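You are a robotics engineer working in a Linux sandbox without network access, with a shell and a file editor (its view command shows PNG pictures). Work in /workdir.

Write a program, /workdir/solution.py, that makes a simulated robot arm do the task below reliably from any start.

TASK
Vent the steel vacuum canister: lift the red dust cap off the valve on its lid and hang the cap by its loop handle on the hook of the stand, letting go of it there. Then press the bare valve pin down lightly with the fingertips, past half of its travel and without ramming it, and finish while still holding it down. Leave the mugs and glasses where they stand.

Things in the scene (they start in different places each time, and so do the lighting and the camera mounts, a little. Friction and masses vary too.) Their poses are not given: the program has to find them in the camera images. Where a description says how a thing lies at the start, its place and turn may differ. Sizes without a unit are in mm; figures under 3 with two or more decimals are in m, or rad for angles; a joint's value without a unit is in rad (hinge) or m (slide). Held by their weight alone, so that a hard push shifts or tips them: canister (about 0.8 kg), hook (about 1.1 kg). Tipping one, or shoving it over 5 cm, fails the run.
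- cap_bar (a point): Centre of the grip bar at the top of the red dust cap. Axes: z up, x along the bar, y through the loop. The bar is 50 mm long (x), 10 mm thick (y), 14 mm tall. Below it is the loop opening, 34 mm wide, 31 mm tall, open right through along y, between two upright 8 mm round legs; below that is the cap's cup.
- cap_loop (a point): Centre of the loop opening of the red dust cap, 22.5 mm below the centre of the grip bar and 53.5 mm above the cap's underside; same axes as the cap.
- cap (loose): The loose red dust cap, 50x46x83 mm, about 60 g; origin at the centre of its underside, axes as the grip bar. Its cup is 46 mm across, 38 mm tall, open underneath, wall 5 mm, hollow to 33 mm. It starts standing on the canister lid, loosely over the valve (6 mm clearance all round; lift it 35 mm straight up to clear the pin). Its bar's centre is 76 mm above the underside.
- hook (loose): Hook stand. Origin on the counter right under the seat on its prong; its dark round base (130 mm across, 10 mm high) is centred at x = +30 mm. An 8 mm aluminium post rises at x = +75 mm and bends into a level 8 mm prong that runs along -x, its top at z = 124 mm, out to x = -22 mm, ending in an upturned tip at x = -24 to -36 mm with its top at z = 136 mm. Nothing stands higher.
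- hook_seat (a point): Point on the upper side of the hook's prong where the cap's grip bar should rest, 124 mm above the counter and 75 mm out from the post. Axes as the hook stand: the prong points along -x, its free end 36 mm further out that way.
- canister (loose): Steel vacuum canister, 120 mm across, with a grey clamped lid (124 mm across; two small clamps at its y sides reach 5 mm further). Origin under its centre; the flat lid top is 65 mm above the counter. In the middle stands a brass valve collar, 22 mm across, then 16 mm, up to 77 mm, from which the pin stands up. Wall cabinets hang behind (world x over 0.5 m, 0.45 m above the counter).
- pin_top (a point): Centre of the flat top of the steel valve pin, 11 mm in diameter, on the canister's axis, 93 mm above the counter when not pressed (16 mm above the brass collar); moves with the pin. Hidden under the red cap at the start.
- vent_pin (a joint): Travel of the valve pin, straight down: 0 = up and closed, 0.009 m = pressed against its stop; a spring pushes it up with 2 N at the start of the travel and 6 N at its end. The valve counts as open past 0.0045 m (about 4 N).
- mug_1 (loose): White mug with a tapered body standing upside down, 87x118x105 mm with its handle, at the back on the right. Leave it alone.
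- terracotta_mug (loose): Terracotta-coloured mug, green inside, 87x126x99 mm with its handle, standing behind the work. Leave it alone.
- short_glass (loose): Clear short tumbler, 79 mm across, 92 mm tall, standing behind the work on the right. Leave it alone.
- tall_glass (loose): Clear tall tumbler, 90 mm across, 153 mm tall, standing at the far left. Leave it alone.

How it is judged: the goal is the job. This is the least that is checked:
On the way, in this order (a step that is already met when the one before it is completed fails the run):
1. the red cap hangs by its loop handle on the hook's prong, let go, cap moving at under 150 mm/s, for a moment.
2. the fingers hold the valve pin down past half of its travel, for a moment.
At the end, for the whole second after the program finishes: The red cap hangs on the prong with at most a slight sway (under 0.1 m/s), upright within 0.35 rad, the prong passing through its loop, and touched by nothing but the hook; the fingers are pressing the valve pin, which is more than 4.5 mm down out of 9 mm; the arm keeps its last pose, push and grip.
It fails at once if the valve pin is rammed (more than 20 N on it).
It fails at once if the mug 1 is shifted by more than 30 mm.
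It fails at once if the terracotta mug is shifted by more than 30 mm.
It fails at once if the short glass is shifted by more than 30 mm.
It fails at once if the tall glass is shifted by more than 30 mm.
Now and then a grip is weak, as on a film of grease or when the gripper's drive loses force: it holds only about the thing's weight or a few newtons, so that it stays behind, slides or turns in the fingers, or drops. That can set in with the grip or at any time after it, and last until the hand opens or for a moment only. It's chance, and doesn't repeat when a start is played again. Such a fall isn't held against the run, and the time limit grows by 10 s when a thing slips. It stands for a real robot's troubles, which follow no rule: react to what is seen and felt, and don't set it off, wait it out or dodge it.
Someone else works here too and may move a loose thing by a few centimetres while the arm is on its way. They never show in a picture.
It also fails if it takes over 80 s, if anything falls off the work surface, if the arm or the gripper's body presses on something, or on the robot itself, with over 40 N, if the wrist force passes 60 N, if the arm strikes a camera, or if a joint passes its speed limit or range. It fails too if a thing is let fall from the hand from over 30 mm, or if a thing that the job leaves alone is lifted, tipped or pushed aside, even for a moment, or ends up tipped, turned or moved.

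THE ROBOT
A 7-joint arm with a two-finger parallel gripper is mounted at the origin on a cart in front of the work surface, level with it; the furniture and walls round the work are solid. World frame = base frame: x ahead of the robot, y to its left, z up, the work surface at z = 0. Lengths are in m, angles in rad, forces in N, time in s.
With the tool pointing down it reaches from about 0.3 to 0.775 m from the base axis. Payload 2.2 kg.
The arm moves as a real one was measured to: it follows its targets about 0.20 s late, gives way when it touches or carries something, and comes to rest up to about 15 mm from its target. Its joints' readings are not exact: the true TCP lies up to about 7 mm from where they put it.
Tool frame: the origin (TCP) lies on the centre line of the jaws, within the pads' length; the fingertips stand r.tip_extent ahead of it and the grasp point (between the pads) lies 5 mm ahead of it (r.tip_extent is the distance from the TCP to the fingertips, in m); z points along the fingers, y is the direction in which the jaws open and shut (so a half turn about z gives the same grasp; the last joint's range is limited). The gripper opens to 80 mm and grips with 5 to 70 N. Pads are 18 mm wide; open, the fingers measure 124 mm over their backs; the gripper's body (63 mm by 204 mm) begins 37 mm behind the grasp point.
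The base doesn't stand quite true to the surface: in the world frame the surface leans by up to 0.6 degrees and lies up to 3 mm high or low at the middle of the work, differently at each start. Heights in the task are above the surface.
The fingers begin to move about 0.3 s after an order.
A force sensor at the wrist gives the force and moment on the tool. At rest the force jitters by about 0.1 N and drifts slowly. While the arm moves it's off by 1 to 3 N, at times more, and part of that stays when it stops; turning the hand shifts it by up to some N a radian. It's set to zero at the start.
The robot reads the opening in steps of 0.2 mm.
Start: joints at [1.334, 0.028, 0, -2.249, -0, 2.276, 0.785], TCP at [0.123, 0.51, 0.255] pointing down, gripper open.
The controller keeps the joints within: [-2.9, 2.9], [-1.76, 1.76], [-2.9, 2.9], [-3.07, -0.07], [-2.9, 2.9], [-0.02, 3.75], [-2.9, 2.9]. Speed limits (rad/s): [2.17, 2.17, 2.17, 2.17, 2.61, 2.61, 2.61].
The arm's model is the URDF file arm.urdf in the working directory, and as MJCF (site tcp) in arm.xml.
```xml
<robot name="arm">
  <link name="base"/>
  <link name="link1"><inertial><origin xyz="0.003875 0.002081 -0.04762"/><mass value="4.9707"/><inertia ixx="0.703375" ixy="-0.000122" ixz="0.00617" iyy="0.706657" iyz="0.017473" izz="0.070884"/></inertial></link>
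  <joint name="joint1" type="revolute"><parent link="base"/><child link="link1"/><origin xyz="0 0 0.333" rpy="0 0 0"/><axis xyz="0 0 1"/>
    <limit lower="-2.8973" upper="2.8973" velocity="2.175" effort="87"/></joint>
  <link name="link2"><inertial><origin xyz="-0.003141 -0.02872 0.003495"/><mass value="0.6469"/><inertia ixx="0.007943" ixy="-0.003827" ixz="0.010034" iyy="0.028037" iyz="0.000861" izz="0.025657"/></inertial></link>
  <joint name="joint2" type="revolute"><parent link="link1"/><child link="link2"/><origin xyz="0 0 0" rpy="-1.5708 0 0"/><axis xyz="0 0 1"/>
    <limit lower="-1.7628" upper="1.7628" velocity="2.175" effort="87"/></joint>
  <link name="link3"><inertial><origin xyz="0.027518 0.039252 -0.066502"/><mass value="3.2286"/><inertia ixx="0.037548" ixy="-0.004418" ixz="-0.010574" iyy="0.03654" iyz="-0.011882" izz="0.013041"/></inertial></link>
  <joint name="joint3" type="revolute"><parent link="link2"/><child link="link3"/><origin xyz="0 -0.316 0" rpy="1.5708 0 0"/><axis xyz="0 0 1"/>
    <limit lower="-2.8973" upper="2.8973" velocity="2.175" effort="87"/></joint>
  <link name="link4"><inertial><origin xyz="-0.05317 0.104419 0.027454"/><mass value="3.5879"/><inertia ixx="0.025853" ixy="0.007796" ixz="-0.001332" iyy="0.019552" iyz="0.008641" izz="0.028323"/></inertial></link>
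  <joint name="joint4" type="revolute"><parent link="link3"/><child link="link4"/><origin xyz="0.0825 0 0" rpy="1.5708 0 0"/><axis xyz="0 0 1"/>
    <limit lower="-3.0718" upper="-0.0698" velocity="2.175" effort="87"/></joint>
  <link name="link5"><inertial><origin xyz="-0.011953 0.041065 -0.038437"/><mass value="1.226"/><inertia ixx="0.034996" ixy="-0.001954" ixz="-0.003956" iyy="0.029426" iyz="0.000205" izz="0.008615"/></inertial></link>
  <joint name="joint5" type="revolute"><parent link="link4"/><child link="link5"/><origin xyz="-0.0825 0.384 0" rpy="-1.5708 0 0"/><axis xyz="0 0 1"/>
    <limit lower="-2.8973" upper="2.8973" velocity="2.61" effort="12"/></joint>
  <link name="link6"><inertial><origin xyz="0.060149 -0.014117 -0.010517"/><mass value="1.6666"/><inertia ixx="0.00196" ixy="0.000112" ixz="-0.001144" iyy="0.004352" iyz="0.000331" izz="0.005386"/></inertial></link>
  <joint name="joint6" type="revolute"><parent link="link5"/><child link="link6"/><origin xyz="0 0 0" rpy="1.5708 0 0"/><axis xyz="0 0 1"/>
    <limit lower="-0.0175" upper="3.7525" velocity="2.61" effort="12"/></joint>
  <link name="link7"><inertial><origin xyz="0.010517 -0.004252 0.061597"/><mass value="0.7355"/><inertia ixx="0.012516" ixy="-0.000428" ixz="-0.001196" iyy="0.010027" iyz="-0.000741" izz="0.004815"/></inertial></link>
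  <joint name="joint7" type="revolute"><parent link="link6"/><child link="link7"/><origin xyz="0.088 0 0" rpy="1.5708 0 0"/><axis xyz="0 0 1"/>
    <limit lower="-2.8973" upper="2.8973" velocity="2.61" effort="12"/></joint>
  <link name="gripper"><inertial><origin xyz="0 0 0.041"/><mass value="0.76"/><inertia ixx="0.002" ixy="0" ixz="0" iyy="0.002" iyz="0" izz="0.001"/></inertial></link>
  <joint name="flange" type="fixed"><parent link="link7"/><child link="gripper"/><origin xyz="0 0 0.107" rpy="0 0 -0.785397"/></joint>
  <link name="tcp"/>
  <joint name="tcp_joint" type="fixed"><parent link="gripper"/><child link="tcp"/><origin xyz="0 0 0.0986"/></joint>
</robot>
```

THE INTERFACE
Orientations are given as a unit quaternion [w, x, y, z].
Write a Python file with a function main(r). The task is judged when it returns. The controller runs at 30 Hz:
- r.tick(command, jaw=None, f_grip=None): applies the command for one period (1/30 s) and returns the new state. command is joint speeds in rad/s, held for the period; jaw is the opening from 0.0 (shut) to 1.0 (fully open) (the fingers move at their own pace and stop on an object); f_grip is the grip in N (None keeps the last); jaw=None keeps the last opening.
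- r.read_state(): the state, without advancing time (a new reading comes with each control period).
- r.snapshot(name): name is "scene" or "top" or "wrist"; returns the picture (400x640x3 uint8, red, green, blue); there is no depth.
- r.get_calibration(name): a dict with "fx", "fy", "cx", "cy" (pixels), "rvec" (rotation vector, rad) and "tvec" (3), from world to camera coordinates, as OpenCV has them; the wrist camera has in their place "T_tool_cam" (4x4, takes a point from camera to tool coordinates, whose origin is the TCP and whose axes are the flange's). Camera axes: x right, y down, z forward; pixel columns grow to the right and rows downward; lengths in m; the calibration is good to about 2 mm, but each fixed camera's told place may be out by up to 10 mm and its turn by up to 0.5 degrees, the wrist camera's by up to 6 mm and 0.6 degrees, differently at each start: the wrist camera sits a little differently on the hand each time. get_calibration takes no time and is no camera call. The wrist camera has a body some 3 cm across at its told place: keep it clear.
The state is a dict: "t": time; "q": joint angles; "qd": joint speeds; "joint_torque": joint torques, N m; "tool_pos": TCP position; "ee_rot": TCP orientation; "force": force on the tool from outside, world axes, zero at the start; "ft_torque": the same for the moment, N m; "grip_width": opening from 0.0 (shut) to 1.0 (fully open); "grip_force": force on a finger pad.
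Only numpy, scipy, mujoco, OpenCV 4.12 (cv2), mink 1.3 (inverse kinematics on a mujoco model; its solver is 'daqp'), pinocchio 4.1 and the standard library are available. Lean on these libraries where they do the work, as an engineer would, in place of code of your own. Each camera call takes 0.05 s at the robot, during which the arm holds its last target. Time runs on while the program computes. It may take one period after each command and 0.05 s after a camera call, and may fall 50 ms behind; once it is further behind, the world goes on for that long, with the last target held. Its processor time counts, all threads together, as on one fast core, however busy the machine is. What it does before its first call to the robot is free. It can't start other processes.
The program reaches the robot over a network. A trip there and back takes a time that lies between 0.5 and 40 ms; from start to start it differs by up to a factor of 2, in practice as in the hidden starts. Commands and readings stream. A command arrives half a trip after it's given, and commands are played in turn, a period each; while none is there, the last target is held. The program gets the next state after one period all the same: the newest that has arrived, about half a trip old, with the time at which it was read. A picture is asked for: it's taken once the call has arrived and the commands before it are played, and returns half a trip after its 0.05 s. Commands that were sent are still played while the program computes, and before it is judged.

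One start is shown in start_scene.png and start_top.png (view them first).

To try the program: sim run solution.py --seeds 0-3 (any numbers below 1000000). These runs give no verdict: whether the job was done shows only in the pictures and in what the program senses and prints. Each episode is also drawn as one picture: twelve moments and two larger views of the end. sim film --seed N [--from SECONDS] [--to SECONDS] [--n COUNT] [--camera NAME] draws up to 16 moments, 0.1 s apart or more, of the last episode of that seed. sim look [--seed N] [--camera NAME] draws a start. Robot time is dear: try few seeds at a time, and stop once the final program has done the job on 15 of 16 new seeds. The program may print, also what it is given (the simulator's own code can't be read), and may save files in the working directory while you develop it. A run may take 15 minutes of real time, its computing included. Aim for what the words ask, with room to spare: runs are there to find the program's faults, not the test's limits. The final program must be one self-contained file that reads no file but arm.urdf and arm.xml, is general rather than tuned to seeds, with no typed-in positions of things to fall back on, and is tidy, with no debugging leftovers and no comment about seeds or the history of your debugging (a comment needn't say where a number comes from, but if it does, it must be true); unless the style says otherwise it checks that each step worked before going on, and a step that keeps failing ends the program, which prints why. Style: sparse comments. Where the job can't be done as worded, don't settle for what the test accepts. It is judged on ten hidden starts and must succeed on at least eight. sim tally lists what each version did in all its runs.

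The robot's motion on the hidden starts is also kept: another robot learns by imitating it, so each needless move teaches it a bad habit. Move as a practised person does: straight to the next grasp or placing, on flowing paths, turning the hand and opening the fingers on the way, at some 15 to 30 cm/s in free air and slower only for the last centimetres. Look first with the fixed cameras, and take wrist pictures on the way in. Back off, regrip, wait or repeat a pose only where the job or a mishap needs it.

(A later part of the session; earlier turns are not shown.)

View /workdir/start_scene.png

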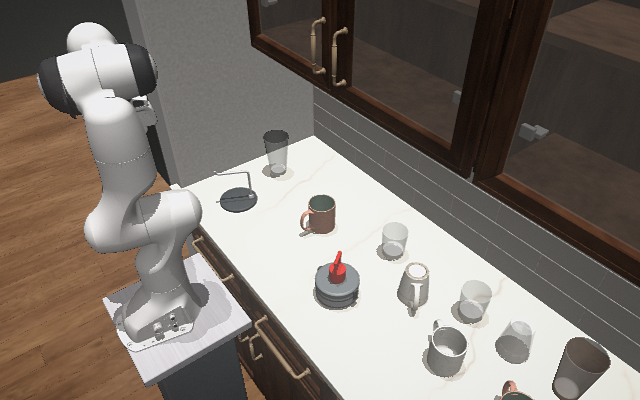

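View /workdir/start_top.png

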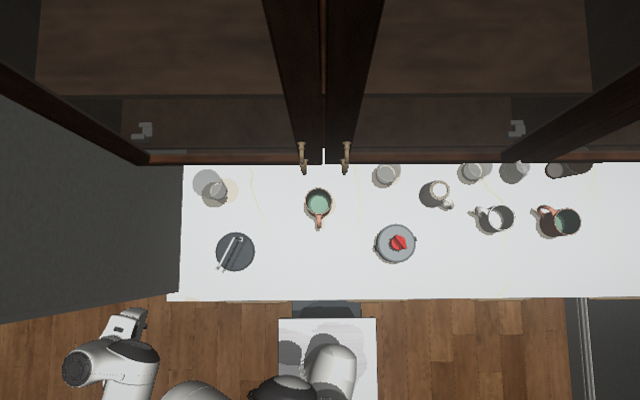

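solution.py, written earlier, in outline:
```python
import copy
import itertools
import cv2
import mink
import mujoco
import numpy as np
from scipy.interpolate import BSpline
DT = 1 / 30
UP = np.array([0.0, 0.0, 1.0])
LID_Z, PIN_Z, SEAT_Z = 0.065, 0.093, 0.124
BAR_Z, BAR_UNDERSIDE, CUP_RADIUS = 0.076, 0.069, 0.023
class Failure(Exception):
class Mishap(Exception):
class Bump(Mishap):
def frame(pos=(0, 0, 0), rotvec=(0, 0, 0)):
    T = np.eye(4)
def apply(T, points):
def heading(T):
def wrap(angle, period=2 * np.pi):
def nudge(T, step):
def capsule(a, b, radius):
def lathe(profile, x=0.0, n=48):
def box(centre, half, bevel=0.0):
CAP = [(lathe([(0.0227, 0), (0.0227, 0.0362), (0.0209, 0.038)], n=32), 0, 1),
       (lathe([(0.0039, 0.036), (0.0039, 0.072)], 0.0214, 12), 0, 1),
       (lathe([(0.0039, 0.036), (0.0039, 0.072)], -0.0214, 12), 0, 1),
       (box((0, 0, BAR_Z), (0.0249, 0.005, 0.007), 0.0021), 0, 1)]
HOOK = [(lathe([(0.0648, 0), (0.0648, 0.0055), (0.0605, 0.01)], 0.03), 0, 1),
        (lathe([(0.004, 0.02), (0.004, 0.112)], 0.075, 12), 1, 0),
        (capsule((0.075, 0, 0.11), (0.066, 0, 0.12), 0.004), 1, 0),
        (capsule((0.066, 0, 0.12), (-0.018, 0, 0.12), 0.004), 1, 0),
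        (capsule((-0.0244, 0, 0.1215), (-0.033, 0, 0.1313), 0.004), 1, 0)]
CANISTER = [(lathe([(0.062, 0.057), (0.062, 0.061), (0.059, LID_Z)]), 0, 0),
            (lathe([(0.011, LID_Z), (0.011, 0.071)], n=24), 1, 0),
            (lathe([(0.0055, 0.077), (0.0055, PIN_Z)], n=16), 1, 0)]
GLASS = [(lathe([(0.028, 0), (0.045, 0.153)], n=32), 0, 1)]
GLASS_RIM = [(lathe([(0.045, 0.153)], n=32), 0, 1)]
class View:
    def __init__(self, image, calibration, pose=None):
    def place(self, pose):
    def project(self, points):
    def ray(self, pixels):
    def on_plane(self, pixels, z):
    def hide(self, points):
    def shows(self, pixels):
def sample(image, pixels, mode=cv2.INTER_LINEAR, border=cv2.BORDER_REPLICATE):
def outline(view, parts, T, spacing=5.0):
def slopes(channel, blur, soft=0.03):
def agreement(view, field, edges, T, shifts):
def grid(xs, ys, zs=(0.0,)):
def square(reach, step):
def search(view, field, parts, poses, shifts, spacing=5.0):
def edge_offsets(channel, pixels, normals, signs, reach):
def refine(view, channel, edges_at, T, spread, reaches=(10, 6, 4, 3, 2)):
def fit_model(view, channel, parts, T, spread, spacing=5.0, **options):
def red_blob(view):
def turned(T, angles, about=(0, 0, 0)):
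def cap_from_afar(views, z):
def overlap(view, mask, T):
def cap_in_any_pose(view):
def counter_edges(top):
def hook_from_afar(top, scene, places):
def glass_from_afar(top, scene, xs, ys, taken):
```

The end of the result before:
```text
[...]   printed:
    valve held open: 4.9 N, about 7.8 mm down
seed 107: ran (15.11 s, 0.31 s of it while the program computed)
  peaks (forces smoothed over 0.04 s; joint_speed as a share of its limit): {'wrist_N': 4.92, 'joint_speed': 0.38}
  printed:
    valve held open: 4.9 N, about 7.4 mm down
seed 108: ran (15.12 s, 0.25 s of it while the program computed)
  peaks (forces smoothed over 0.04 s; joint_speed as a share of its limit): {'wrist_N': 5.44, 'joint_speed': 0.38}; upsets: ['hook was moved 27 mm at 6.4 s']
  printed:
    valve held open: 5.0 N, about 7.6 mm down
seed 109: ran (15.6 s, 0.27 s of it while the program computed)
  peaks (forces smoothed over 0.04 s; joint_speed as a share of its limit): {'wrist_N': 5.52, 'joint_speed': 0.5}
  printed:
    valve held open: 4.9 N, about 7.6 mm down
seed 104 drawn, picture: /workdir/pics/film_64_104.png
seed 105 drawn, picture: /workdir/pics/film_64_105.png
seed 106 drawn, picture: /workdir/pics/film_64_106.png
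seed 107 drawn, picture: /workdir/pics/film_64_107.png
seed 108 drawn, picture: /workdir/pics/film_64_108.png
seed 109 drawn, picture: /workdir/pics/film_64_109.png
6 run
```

```bash
cd /workdir && cat > mont.py <<'E'
import sys,glob,cv2,numpy as np
rows=[]
for s in sys.argv[1:]:
    f=sorted(glob.glob(f'pics/film_*_{s}.png'))[-1]; im=cv2.imread(f)
    row=np.hstack([cv2.resize(im[0:225,0:300],(400,300)),cv2.resize(im[450:675,900:1200],(400,300)),cv2.resize(im[675:,:600],(400,300)),im[800:1100,700:1200]])
    cv2.putText(row,s,(5,290),0,0.9,(0,255,255),2); rows.append(row)
cv2.imwrite('m.png',np.vstack(rows))
E
python mont.py 104 105 106 107 108 109
```

View /workdir/m.png

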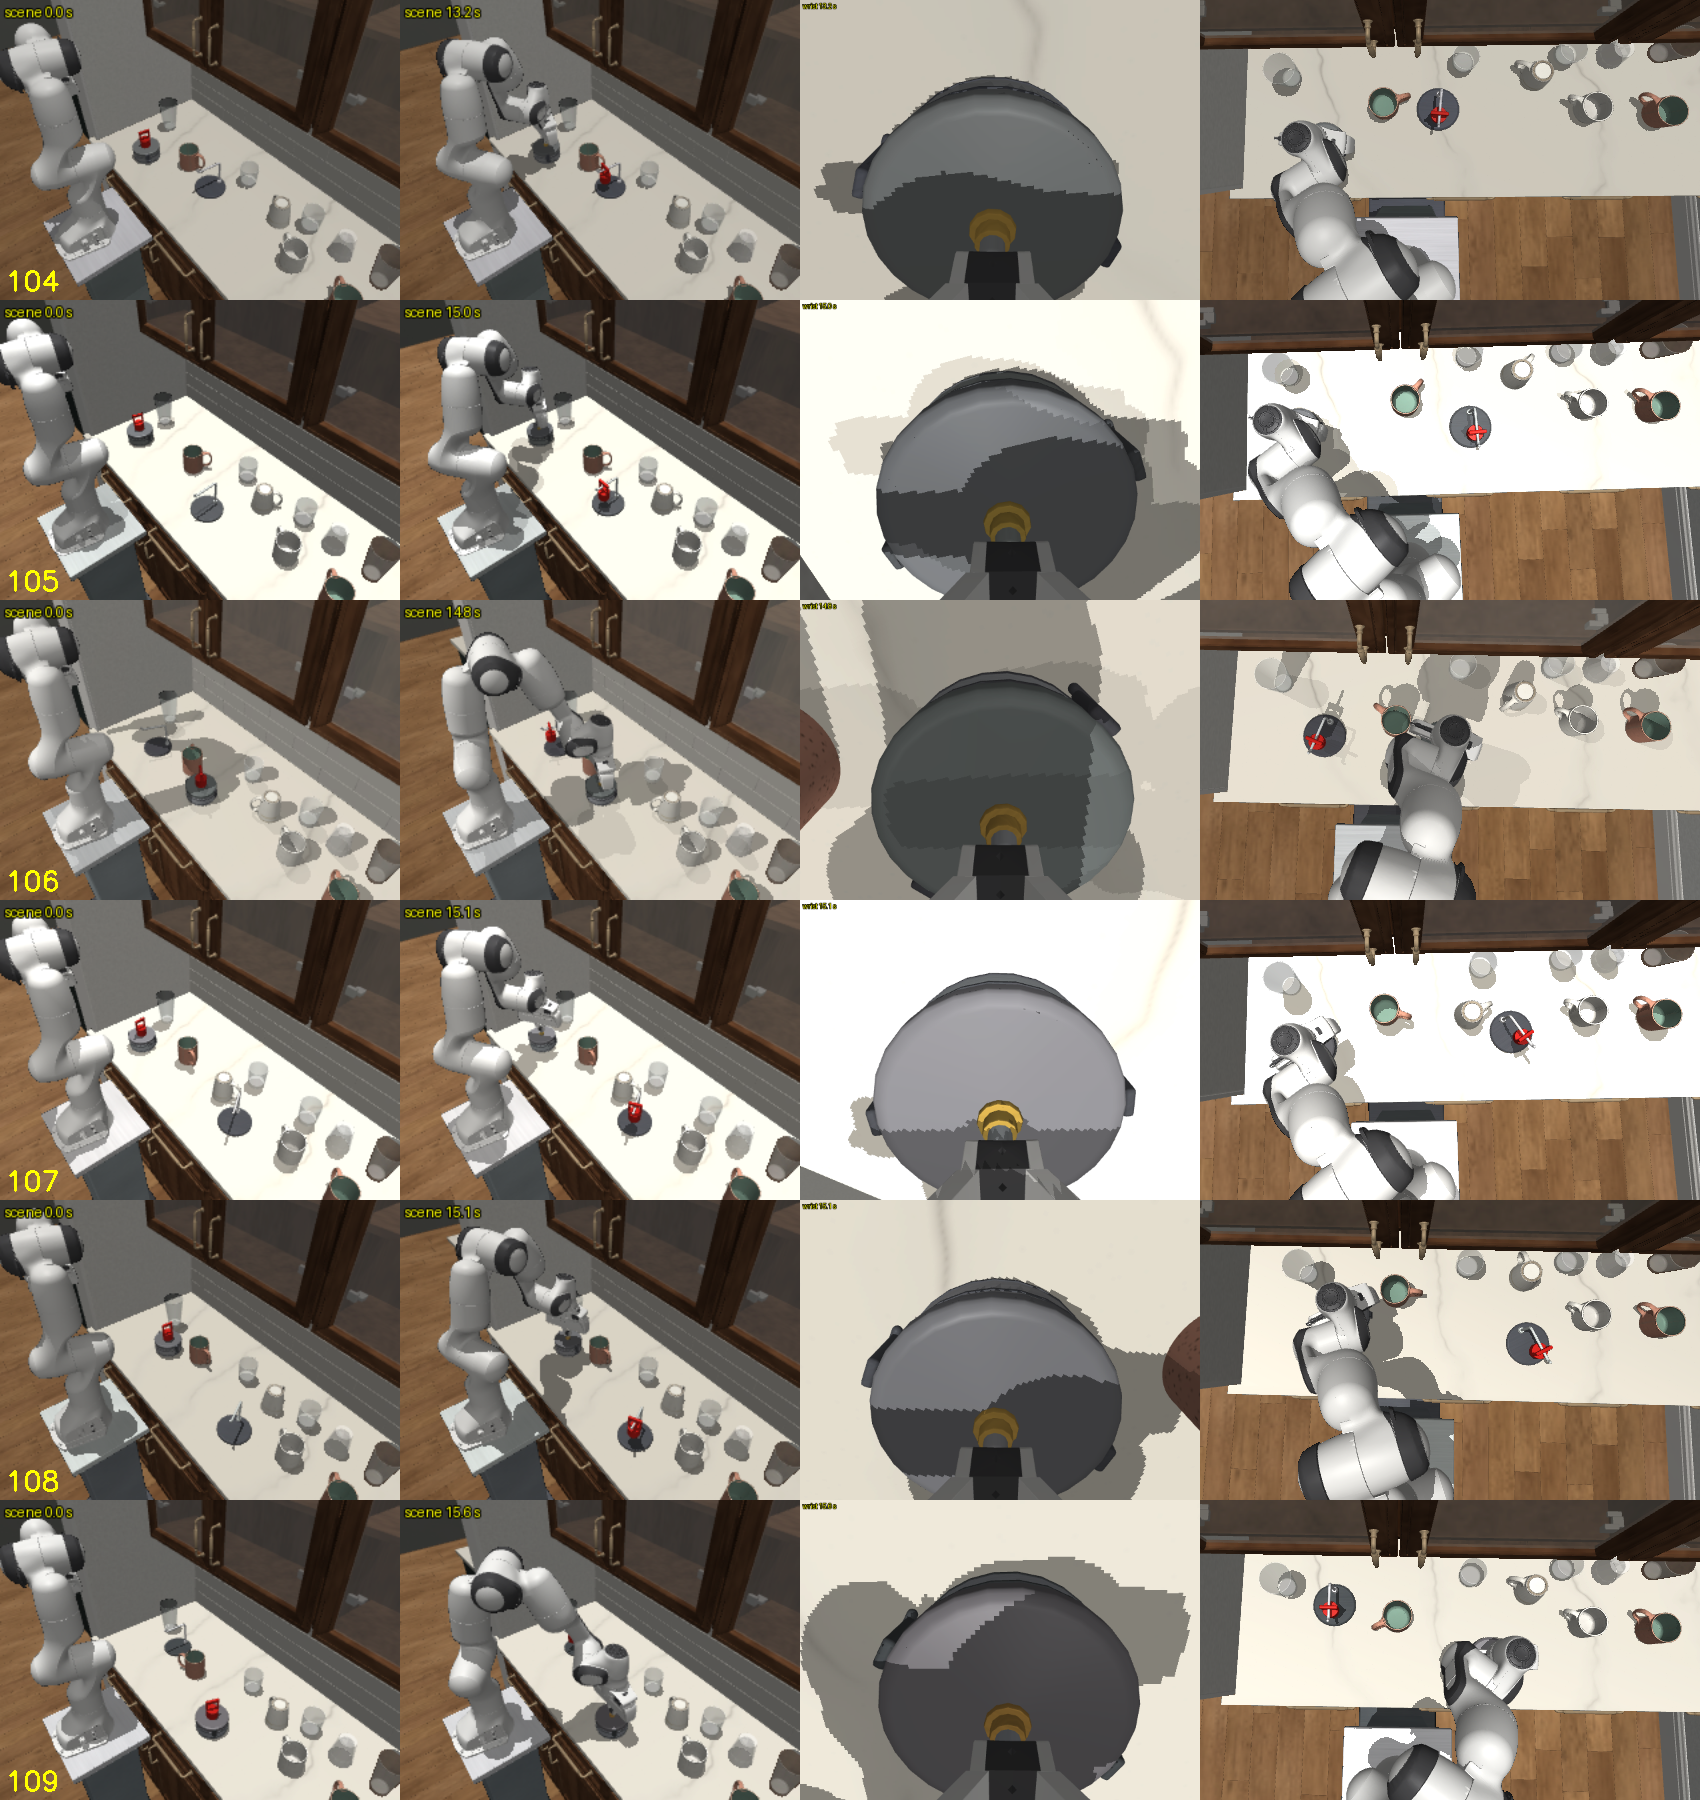

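```bash
cd /workdir && sim run solution.py --seeds 110-115 && python mont.py 110 111 112 113 114 115
```

View /workdir/m.png

```text
seed 110: ran (13.71 s, 0.31 s of it while the program computed)
  peaks (forces smoothed over 0.04 s; joint_speed as a share of its limit): {'wrist_N': 5.41, 'joint_speed': 0.61}
  printed:
    valve held open: 5.1 N, about 7.4 mm down
seed 111: ran (13.53 s, 0.32 s of it while the program computed)
  peaks (forces smoothed over 0.04 s; joint_speed as a share of its limit): {'wrist_N': 5.25, 'joint_speed': 0.38}
  printed:
    valve held open: 5.2 N, about 7.4 mm down
seed 112: ran (14.63 s, 0.3 s of it while the program computed)
  peaks (forces smoothed over 0.04 s; joint_speed as a share of its limit): {'wrist_N': 5.77, 'joint_speed': 0.45}
  printed:
    valve held open: 5.3 N, about 7.4 mm down
seed 113: ran (14.8 s, 0.34 s of it while the program computed)
  peaks (forces smoothed over 0.04 s; joint_speed as a share of its limit): {'wrist_N': 5.52, 'joint_speed': 0.38}
  printed:
    valve held open: 5.1 N, about 8.3 mm down
seed 114: ran (17.39 s, 0.28 s of it while the program computed)
  peaks (forces smoothed over 0.04 s; joint_speed as a share of its limit): {'wrist_N': 5.61, 'joint_speed': 0.51}
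  printed:
    valve held open: 5.0 N, about 8.5 mm down
seed 115: ran (17.97 s, 0.25 s of it while the program computed)
  peaks (forces smoothed over 0.04 s; joint_speed as a share of its limit): {'wrist_N': 5.75, 'joint_speed': 0.35}
  printed:
    valve held open: 5.2 N, about 7.5 mm down
seed 110 drawn, picture: /workdir/pics/film_70_110.png
seed 111 drawn, picture: /workdir/pics/film_70_111.png
seed 112 drawn, picture: /workdir/pics/film_70_112.png
seed 113 drawn, picture: /workdir/pics/film_70_113.png
seed 114 drawn, picture: /workdir/pics/film_70_114.png
seed 115 drawn, picture: /workdir/pics/film_70_115.png
6 run
```

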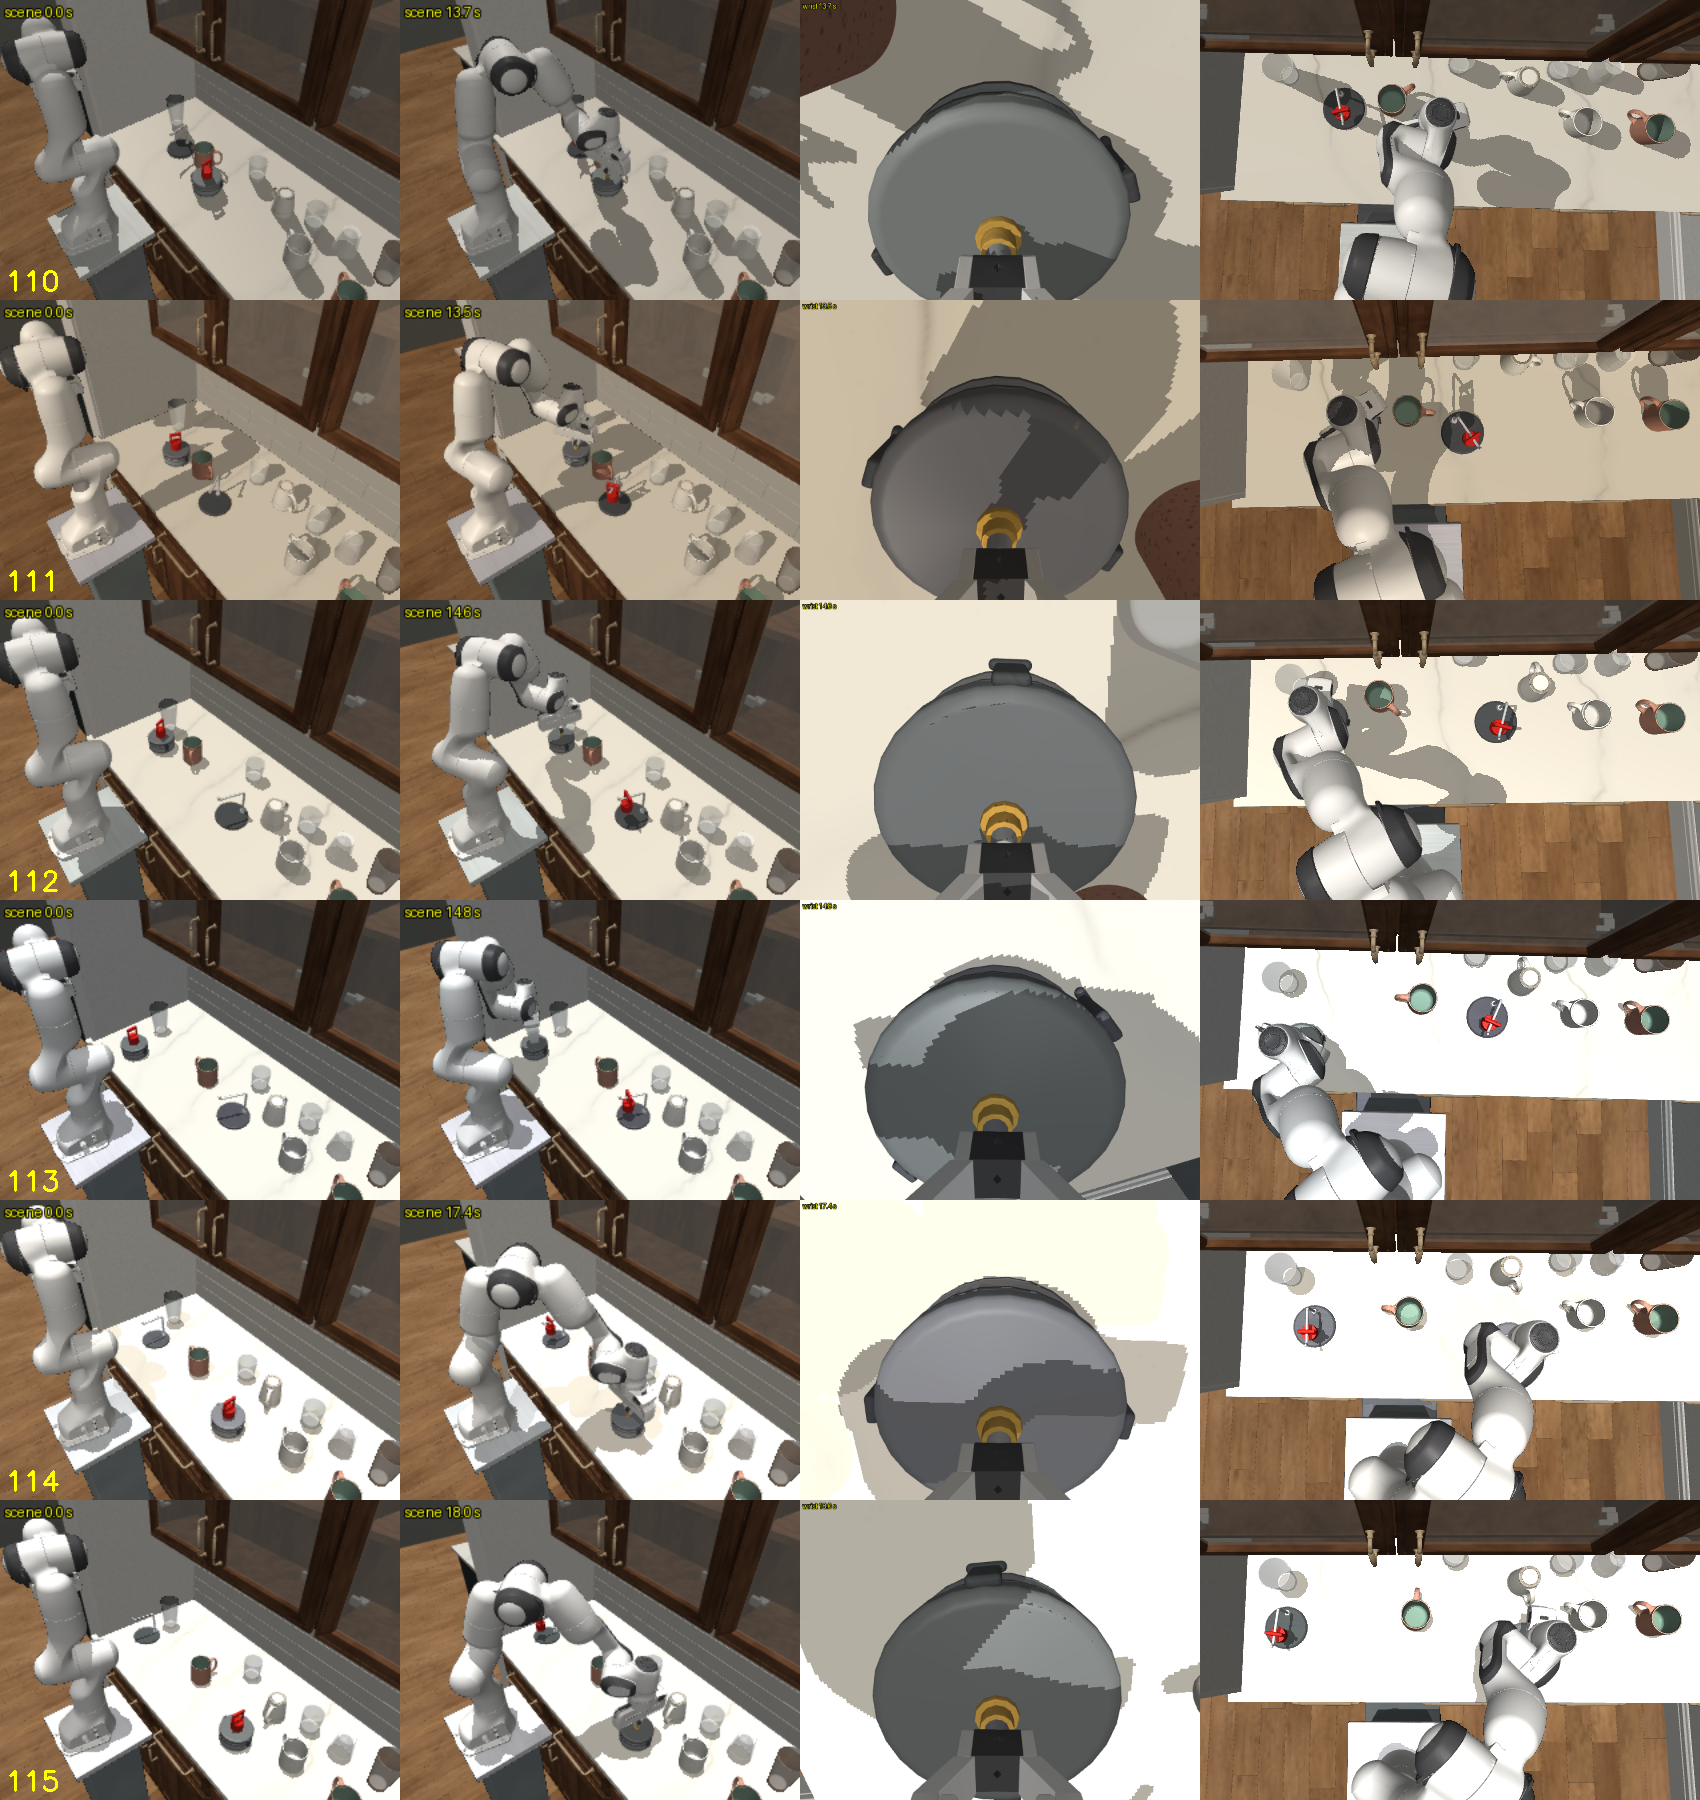

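```bash
cd /workdir && md5sum solution.py && sim tally; grep -nE "open\(|seed|debug|pickle|imwrite" solution.py
```

```text
f5bbecc26d2c3805f97b933240e9ba2b  solution.py
versions 1-1: 6 runs
version 2, probe.py: 14 runs, on seeds 6-19; peak wrist force 0 N, highest fall 0 mm, largest shift of a thing to be left alone 0 mm
version 3, exp.py: 2 runs, on seeds 0-1; peak wrist force 2 N, highest fall 0 mm, largest shift of a thing to be left alone 0 mm
version 4, dev.py: 2 runs, on seeds 0,18; peak wrist force 8 N, highest fall 0 mm, largest shift of a thing to be left alone 0 mm
version 5, dev.py: 4 runs, on seeds 1-2,16-17; peak wrist force 11 N, highest fall 1 mm, largest shift of a thing to be left alone 3 mm
version 6, devh.py: 6 runs, on seeds 20-25; peak wrist force 27 N, highest fall 818 mm, largest shift of a thing to be left alone 0 mm
version 7, devh.py: 3 runs, on seeds 22-24; peak wrist force 7 N, highest fall 144 mm, largest shift of a thing to be left alone 0 mm
version 8, devh.py: 2 runs, on seeds 26-27; peak wrist force 8 N, highest fall 11 mm, largest shift of a thing to be left alone 0 mm
version 9, dev.py: 8 runs, on seeds 30-37; peak wrist force 10 N, highest fall 0 mm, largest shift of a thing to be left alone 0 mm
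version 10, dev.py: 3 runs, on seeds 16,18,38; peak wrist force 6 N, highest fall 0 mm, largest shift of a thing to be left alone 1 mm
version 11, devh.py: 3 runs, on seeds 39-41; peak wrist force 9 N, highest fall 24 mm, largest shift of a thing to be left alone 0 mm
version 12, devh.py: 1 runs, on seeds 40; peak wrist force 5 N, highest fall 1 mm, largest shift of a thing to be left alone 0 mm
version 13, solution.py as it stands: 16 runs, on seeds 100-115; peak wrist force 6 N, highest fall 2 mm, largest shift of a thing to be left alone 0 mm
```

```bash
cd /workdir && ls -t pics | grep -E "_(16|18|38)\.png"; sim tally --help 2>&1 | head; sim film --seed 16 --n 16 --camera top; ls -lt d | head -30
```

```text
film_50_38.png
film_50_18.png
film_50_16.png
film_28_16.png
film_24_18.png
usage: sim tally [-h] [program]

positional arguments:
  program

options:
  -h, --help  show this help message and exit
picture: /workdir/pics/part_0_16.png
total 351636
-rw-r--r-- 1 agent agent 13453070 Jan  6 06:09 r0.501_-0.007.pkl
-rw-r--r-- 1 agent agent 16593093 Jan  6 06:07 r0.519_-0.003.pkl
-rw-r--r-- 1 agent agent  9502291 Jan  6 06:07 r0.496_0.012.pkl
-rw-r--r-- 1 agent agent  9544674 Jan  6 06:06 r0.508_0.020.pkl
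-rw-r--r-- 1 agent agent  9564500 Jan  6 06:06 r0.494_-0.003.pkl
-rw-r--r-- 1 agent agent  9488073 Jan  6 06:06 r0.527_0.011.pkl
-rw-r--r-- 1 agent agent  9494391 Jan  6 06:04 r0.515_0.010.pkl
-rw-r--r-- 1 agent agent  9527527 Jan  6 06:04 r0.525_-0.005.pkl
-rw-r--r-- 1 agent agent  9547856 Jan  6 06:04 r0.508_-0.011.pkl
-rw-r--r-- 1 agent agent  9506308 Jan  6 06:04 r0.488_-0.002.pkl
-rw-r--r-- 1 agent agent  9536963 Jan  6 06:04 r0.530_0.017.pkl
-rw-r--r-- 1 agent agent  9523132 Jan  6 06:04 r0.512_0.005.pkl
-rw-r--r-- 1 agent agent  9504205 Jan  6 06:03 r0.513_-0.011.pkl
-rw-r--r-- 1 agent agent  9501367 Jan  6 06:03 r0.485_-0.012.pkl
-rw-r--r-- 1 agent agent 14225342 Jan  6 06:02 r0.501_0.001.pkl
-rw-r--r-- 1 agent agent  9540145 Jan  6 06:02 r0.498_-0.036.pkl
-rw-r--r-- 1 agent agent 20021034 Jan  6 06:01 r0.522_-0.007.pkl
-rw-r--r-- 1 agent agent 14860048 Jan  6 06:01 r0.486_0.019.pkl
-rw-r--r-- 1 agent agent  7089334 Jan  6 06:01 r0.499_-0.039.pkl
-rw-r--r-- 1 agent agent 20012433 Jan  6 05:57 r0.490_-0.031.pkl
-rw-r--r-- 1 agent agent 15946607 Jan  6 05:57 r0.534_-0.019.pkl
-rw-r--r-- 1 agent agent  6294026 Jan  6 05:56 r0.502_-0.020.pkl
-rw-r--r-- 1 agent agent  9485080 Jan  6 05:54 r0.506_0.015.pkl
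-rw-r--r-- 1 agent agent  9529441 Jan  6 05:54 r0.482_0.007.pkl
-rw-r--r-- 1 agent agent  9485269 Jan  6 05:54 r0.483_0.015.pkl
-rw-r--r-- 1 agent agent  9548355 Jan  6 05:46 r0.521_0.011.pkl
-rw-r--r-- 1 agent agent 11798554 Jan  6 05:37 e1799213852923.pkl
-rw-r--r-- 1 agent agent 11776188 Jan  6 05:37 e1799213851491.pkl
-rw-r--r-- 1 agent agent  2305538 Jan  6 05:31 p1799213506169.pkl
```

View /workdir/pics/film_50_16.png

```bash
cd /workdir && cat dev_tail.py; cat t13.py; grep -l "seed 16" /tmp/bash_jobs.*/*/stdout 2>/dev/null | xargs grep -h -A6 -E "^seed (16|18|38|1|2|17): ran" | grep -vE "drawn" | cut -c1-260 | tail -80
```

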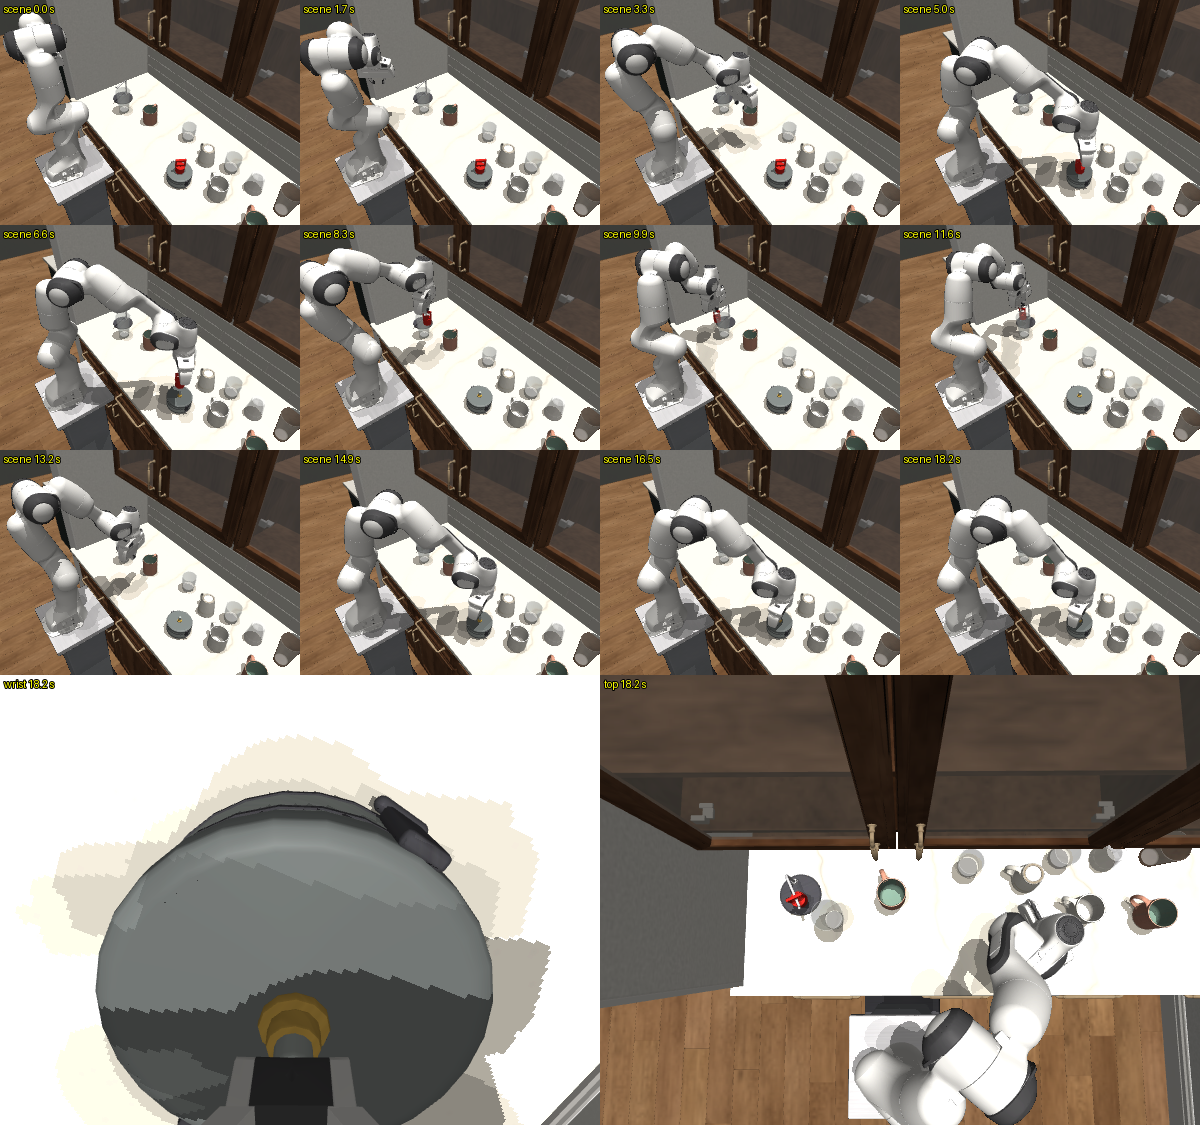

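```text


_main=main
def main(r):
    import pickle,time,traceback
    L=dict(log=[],pics=[],fits=[],cal={n:r.get_calibration(n) for n in('top','scene','wrist')});G=globals();A=[]
    class W:
        tip_extent=r.tip_extent
        get_calibration=staticmethod(r.get_calibration);read_state=staticmethod(r.read_state)
        def snapshot(s,n):
            a=r.read_state();im=r.snapshot(n);L['pics'].append((n,im,a));return im
        def tick(s,c,jaw=None,f_grip=None):
            if 'HACK' in G: jaw=HACK(A[0],jaw)
            st=r.tick(c,jaw=jaw,f_grip=f_grip);L['log'].append((A[0].pose.copy(),st,jaw,np.array(c)));return st
    ai=Arm.__init__
    def init(s,r):ai(s,r);A.append(s)
    Arm.__init__=init
    fm=G['fit_model']
    def f2(view,ch,parts,T,*a,**k):
        T2,fit=fm(view,ch,parts,T,*a,**k)
        n=[x for x in('CAP','HOOK','CANISTER','VALVE') if G.get(x) is parts]
        if n:L['fits'].append((len(L['pics'])-1,n[0],view.pose.copy(),T,T2,fit))
        return T2,fit
    G['fit_model']=f2
    try:_main(W())
    except Exception:print(traceback.format_exc()[-900:])
    tag='%.3f'%L['cal']['top']['tvec'][1]+'_%.3f'%L['cal']['top']['tvec'][0]
    print('tag',tag);pickle.dump(L,open('d/r%s.pkl'%tag,'wb'))
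import pickle,glob,os,sys,numpy as np
for f in sorted(glob.glob('d/r*.pkl'),key=os.path.getmtime)[-int(sys.argv[1]):]:
    L=pickle.load(open(f,'rb'));lg=[l[1] for l in L['log']];t=np.array([s['t'] for s in lg]);F=np.array([s['force'] for s in lg]);w=np.array([s['grip_width']*80 for s in lg])
    Fm=np.array([np.median(F[max(0,i-25):i+1],0) for i in range(len(F))]);d=np.linalg.norm(F-Fm,axis=1);k=np.argmax(d[:-50]);kg=np.argmax([s['grip_force']>10 for s in lg])
    last={(x[0],x[1]):x for x in L['fits']}
    print(f[3:-4],'w%.0f'%w[kg],'grasp t%.1f dF'%t[kg],(F[kg+3]-F[kg-8]).round(1),'max dev %.1f at %.1f w%.0f'%(d[k],t[k],w[k]),'pin peak %.1f'%(F[-50:,2].max()),' '.join('%s%.2f'%(k[1][:3][::2],x[5]) for k,x in last.items()),[x[4][:3,3].round(4).tolist() for k,x in last.items() if k==(6,'CAP')])
```

```bash
cd /workdir && grep -h -r -A6 -E "^seed (16|18|38): ran" /tmp/bash_jobs.*/ 2>/dev/null | cut -c1-260 | tail -50; sim film --seed 16 --from 8.8 --to 13 --n 16 --camera scene; python t13.py 7
```

```text
picture: /workdir/pics/part_1_16.png
0.515_0.010 w49 grasp t3.5 dF [-0.  0. -0.] max dev 4.3 at 4.9 w49 pin peak 6.8 CP0.94 CP0.99 CP0.96 HO0.88 CP0.96 HO0.89 CP0.93 HO0.94 CP0.91 HO0.93 CP0.93 CN0.90 CN0.88 [[0.0, -0.0001, 0.0825]]
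0.527_0.011 w49 grasp t3.9 dF [-0.1  0.   0.5] max dev 5.5 at 6.1 w49 pin peak 5.4 CP0.87 CP0.78 CP0.94 HO0.75 CP0.95 HO0.82 CP0.91 HO0.83 CP0.87 HO0.83 CP0.92 CN0.84 CN0.81 [[0.0007, 0.001, 0.0756]]
0.494_-0.003 w10 grasp t5.9 dF [ 0.3  0.5 -0.5] max dev 5.1 at 9.1 w10 pin peak 5.3 CP0.91 CP0.85 CP0.97 HO0.95 CP0.99 HO0.98 CP0.97 HO0.94 CP0.83 HO0.93 CP0.83 CN0.87 CN0.92 [[0.0001, 0.001, 0.086]]
0.508_0.020 w10 grasp t5.2 dF [ 0.  -0.3 -0.5] max dev 4.3 at 4.2 w45 pin peak 5.3 CP0.76 CP0.97 CP0.96 HO0.81 CP0.98 HO0.92 CP0.96 HO0.92 CP0.82 HO0.91 CP0.85 CN0.54 CN0.72 [[-0.0235, -0.0, 0.081]]
0.496_0.012 w50 grasp t4.7 dF [-0.2 -0.1 -0.2] max dev 9.9 at 9.3 w49 pin peak 5.1 CP0.96 CP0.98 CP0.96 HO0.91 CP0.96 HO0.97 CP0.94 HO0.95 CP0.92 HO0.99 CP0.93 CN0.86 CN0.87 [[-0.0013, 0.0011, 0.0797]]
0.519_-0.003 w49 grasp t3.5 dF [-0.3 -0.3  1. ] max dev 4.3 at 2.1 w78 pin peak 5.6 CP0.88 CP0.81 CP0.43 CP0.97 CP1.00 CP0.49 CP1.00 CP0.97 CP0.97 HO0.70 CP0.96 HO0.76 CP0.93 HO0.88 CP0.93 HO0.98 CP0.92 CN0.83 CN0.77 [[0.3427, 0.2769, 0.0666]]
0.501_-0.007 w49 grasp t5.1 dF [ 0.1 -0.1  0.1] max dev 4.7 at 17.3 w0 pin peak 4.9 CP0.81 CP0.85 CP0.94 HO0.74 CP0.96 HO0.92 CP0.94 HO0.92 CP0.28 HO0.98 CP0.51 CP0.78 CP0.76 CP0.92 HO0.99 CP0.92 HO0.92 CP0.85 CN0.53 CN0.82 [[0.0005, 0.0004, 0.075]]
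```

View /workdir/pics/part_1_16.png

```bash
cd /workdir && cat > t15.py <<'E'
import pickle,sys,numpy as np,cv2
from solution import *
for tag in sys.argv[1:]:
    L=pickle.load(open(f'd/r{tag}.pkl','rb'))
    P={n:im for n,im,_ in reversed(L['pics'])}
    top,scene=View(P['top'],L['cal']['top']),View(P['scene'],L['cal']['scene'])
    room=Room(top,scene);print(tag,'glass',room.glass.round(3),'hook',room.hook[:3,3].round(3),heading(room.hook).round(2),'wall',room.wall)
    print('hook fits',[x[4][:3,3].round(3).tolist() for x in L['fits'] if x[1]=='HOOK'])
    mount=L['cal']['wrist']['T_tool_cam']
    for k,(pose,st,jaw,c) in enumerate(L['log']):
        w=st['grip_width']*.08
        S=np.vstack([HAND,[(*mount[:3,3],0.022)],[(0,s*(w/2+.01),-.002,.013) for s in(1,-1)]])
        a=pose.copy();a[:3]=st['tool_pos']
        p=apply(hand_frames(a),S[:,:3]);A=np.hypot(*(p[:,:2]-room.glass[:2]).T)-.047;B=p[:,2]-.153
        g=np.hypot(A.clip(0),B.clip(0))+np.minimum(np.maximum(A,B),0)-S[:,3]
        if g.min()<0.03 and k%2==0:print('%.2f'%st['t'],a.round(3),'gap %.0f'%(g.min()*1e3),g.argmin(),st['force'].round(1))
    ims=[]
    for v in(top,scene):
        im=cv2.resize(v.image[...,::-1],None,fx=4,fy=4,interpolation=cv2.INTER_CUBIC)
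        for q in v.project(apply(frame(room.glass),GLASS[0][0])):cv2.circle(im,tuple((q*4+1.5).astype(int)),2,(0,0,255),-1)
        c=(v.project(room.glass[None]+.07*UP)[0]*4).astype(int);ims.append(im[max(c[1]-250,0):,max(c[0]-250,0):][:500,:500])
    cv2.imwrite(f'g{tag}.png',np.hstack(ims))
E
python t15.py 0.527_0.011 0.494_-0.003 0.508_0.020
```

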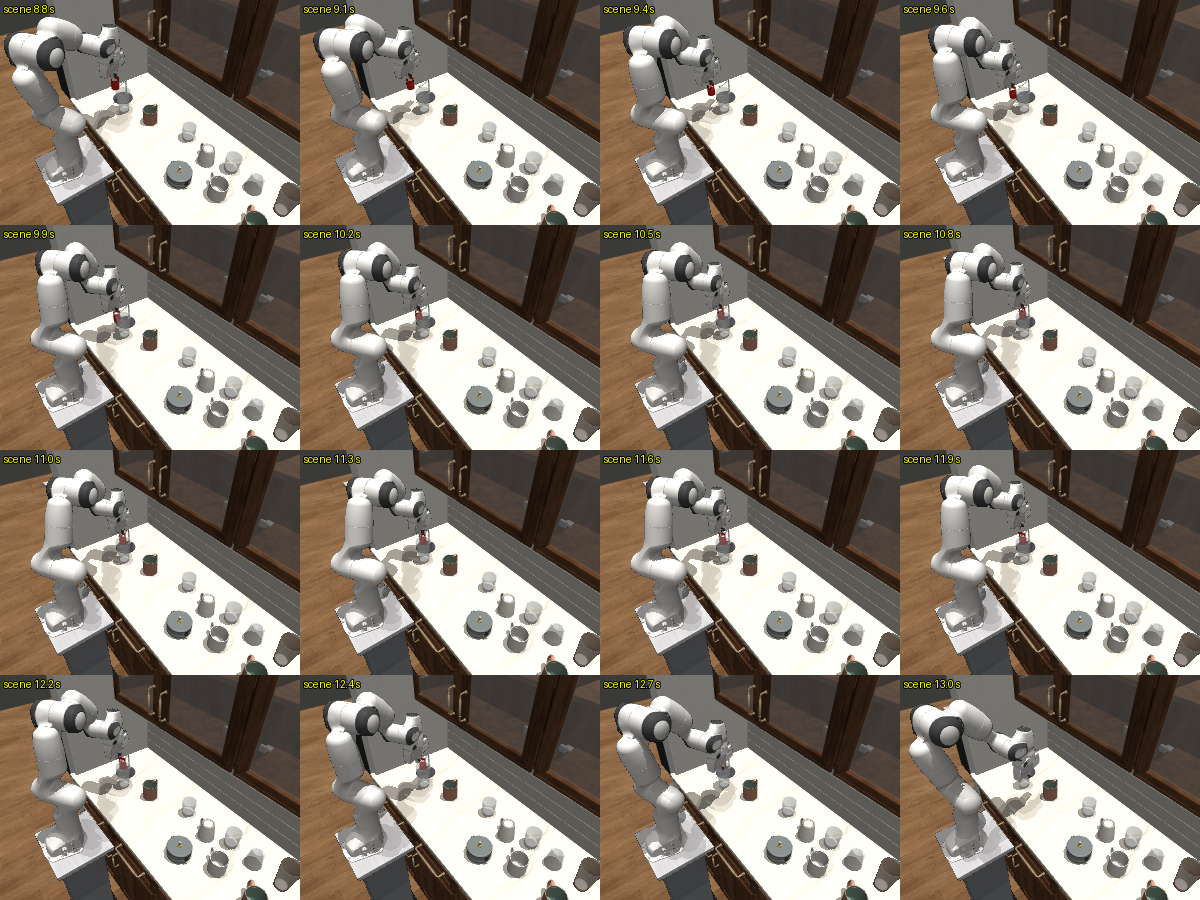

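```text
0.527_0.011 glass [0.578 0.3   0.   ] hook [ 0.365 -0.224  0.   ] 0.0 wall 0.49400000000000077
hook fits [[0.374, -0.26, 0.004], [0.371, -0.258, 0.007], [0.37, -0.26, 0.005], [0.37, -0.261, 0.005], [0.37, -0.261, 0.005]]
0.494_-0.003 glass [0.416 0.184 0.   ] hook [0.474 0.308 0.   ] 0.42 wall 0.47800000000000076
hook fits [[0.479, 0.308, 0.007], [0.481, 0.307, 0.005], [0.499, 0.305, 0.008], [0.497, 0.304, 0.007], [0.498, 0.304, 0.006]]
0.508_0.020 glass [0.476 0.214 0.   ] hook [0.447 0.383 0.   ] 0.07 wall 0.49200000000000077
hook fits [[0.448, 0.376, 0.006], [0.448, 0.376, 0.008], [0.446, 0.377, 0.008], [0.478, 0.392, 0.009], [0.477, 0.392, 0.007]]
```

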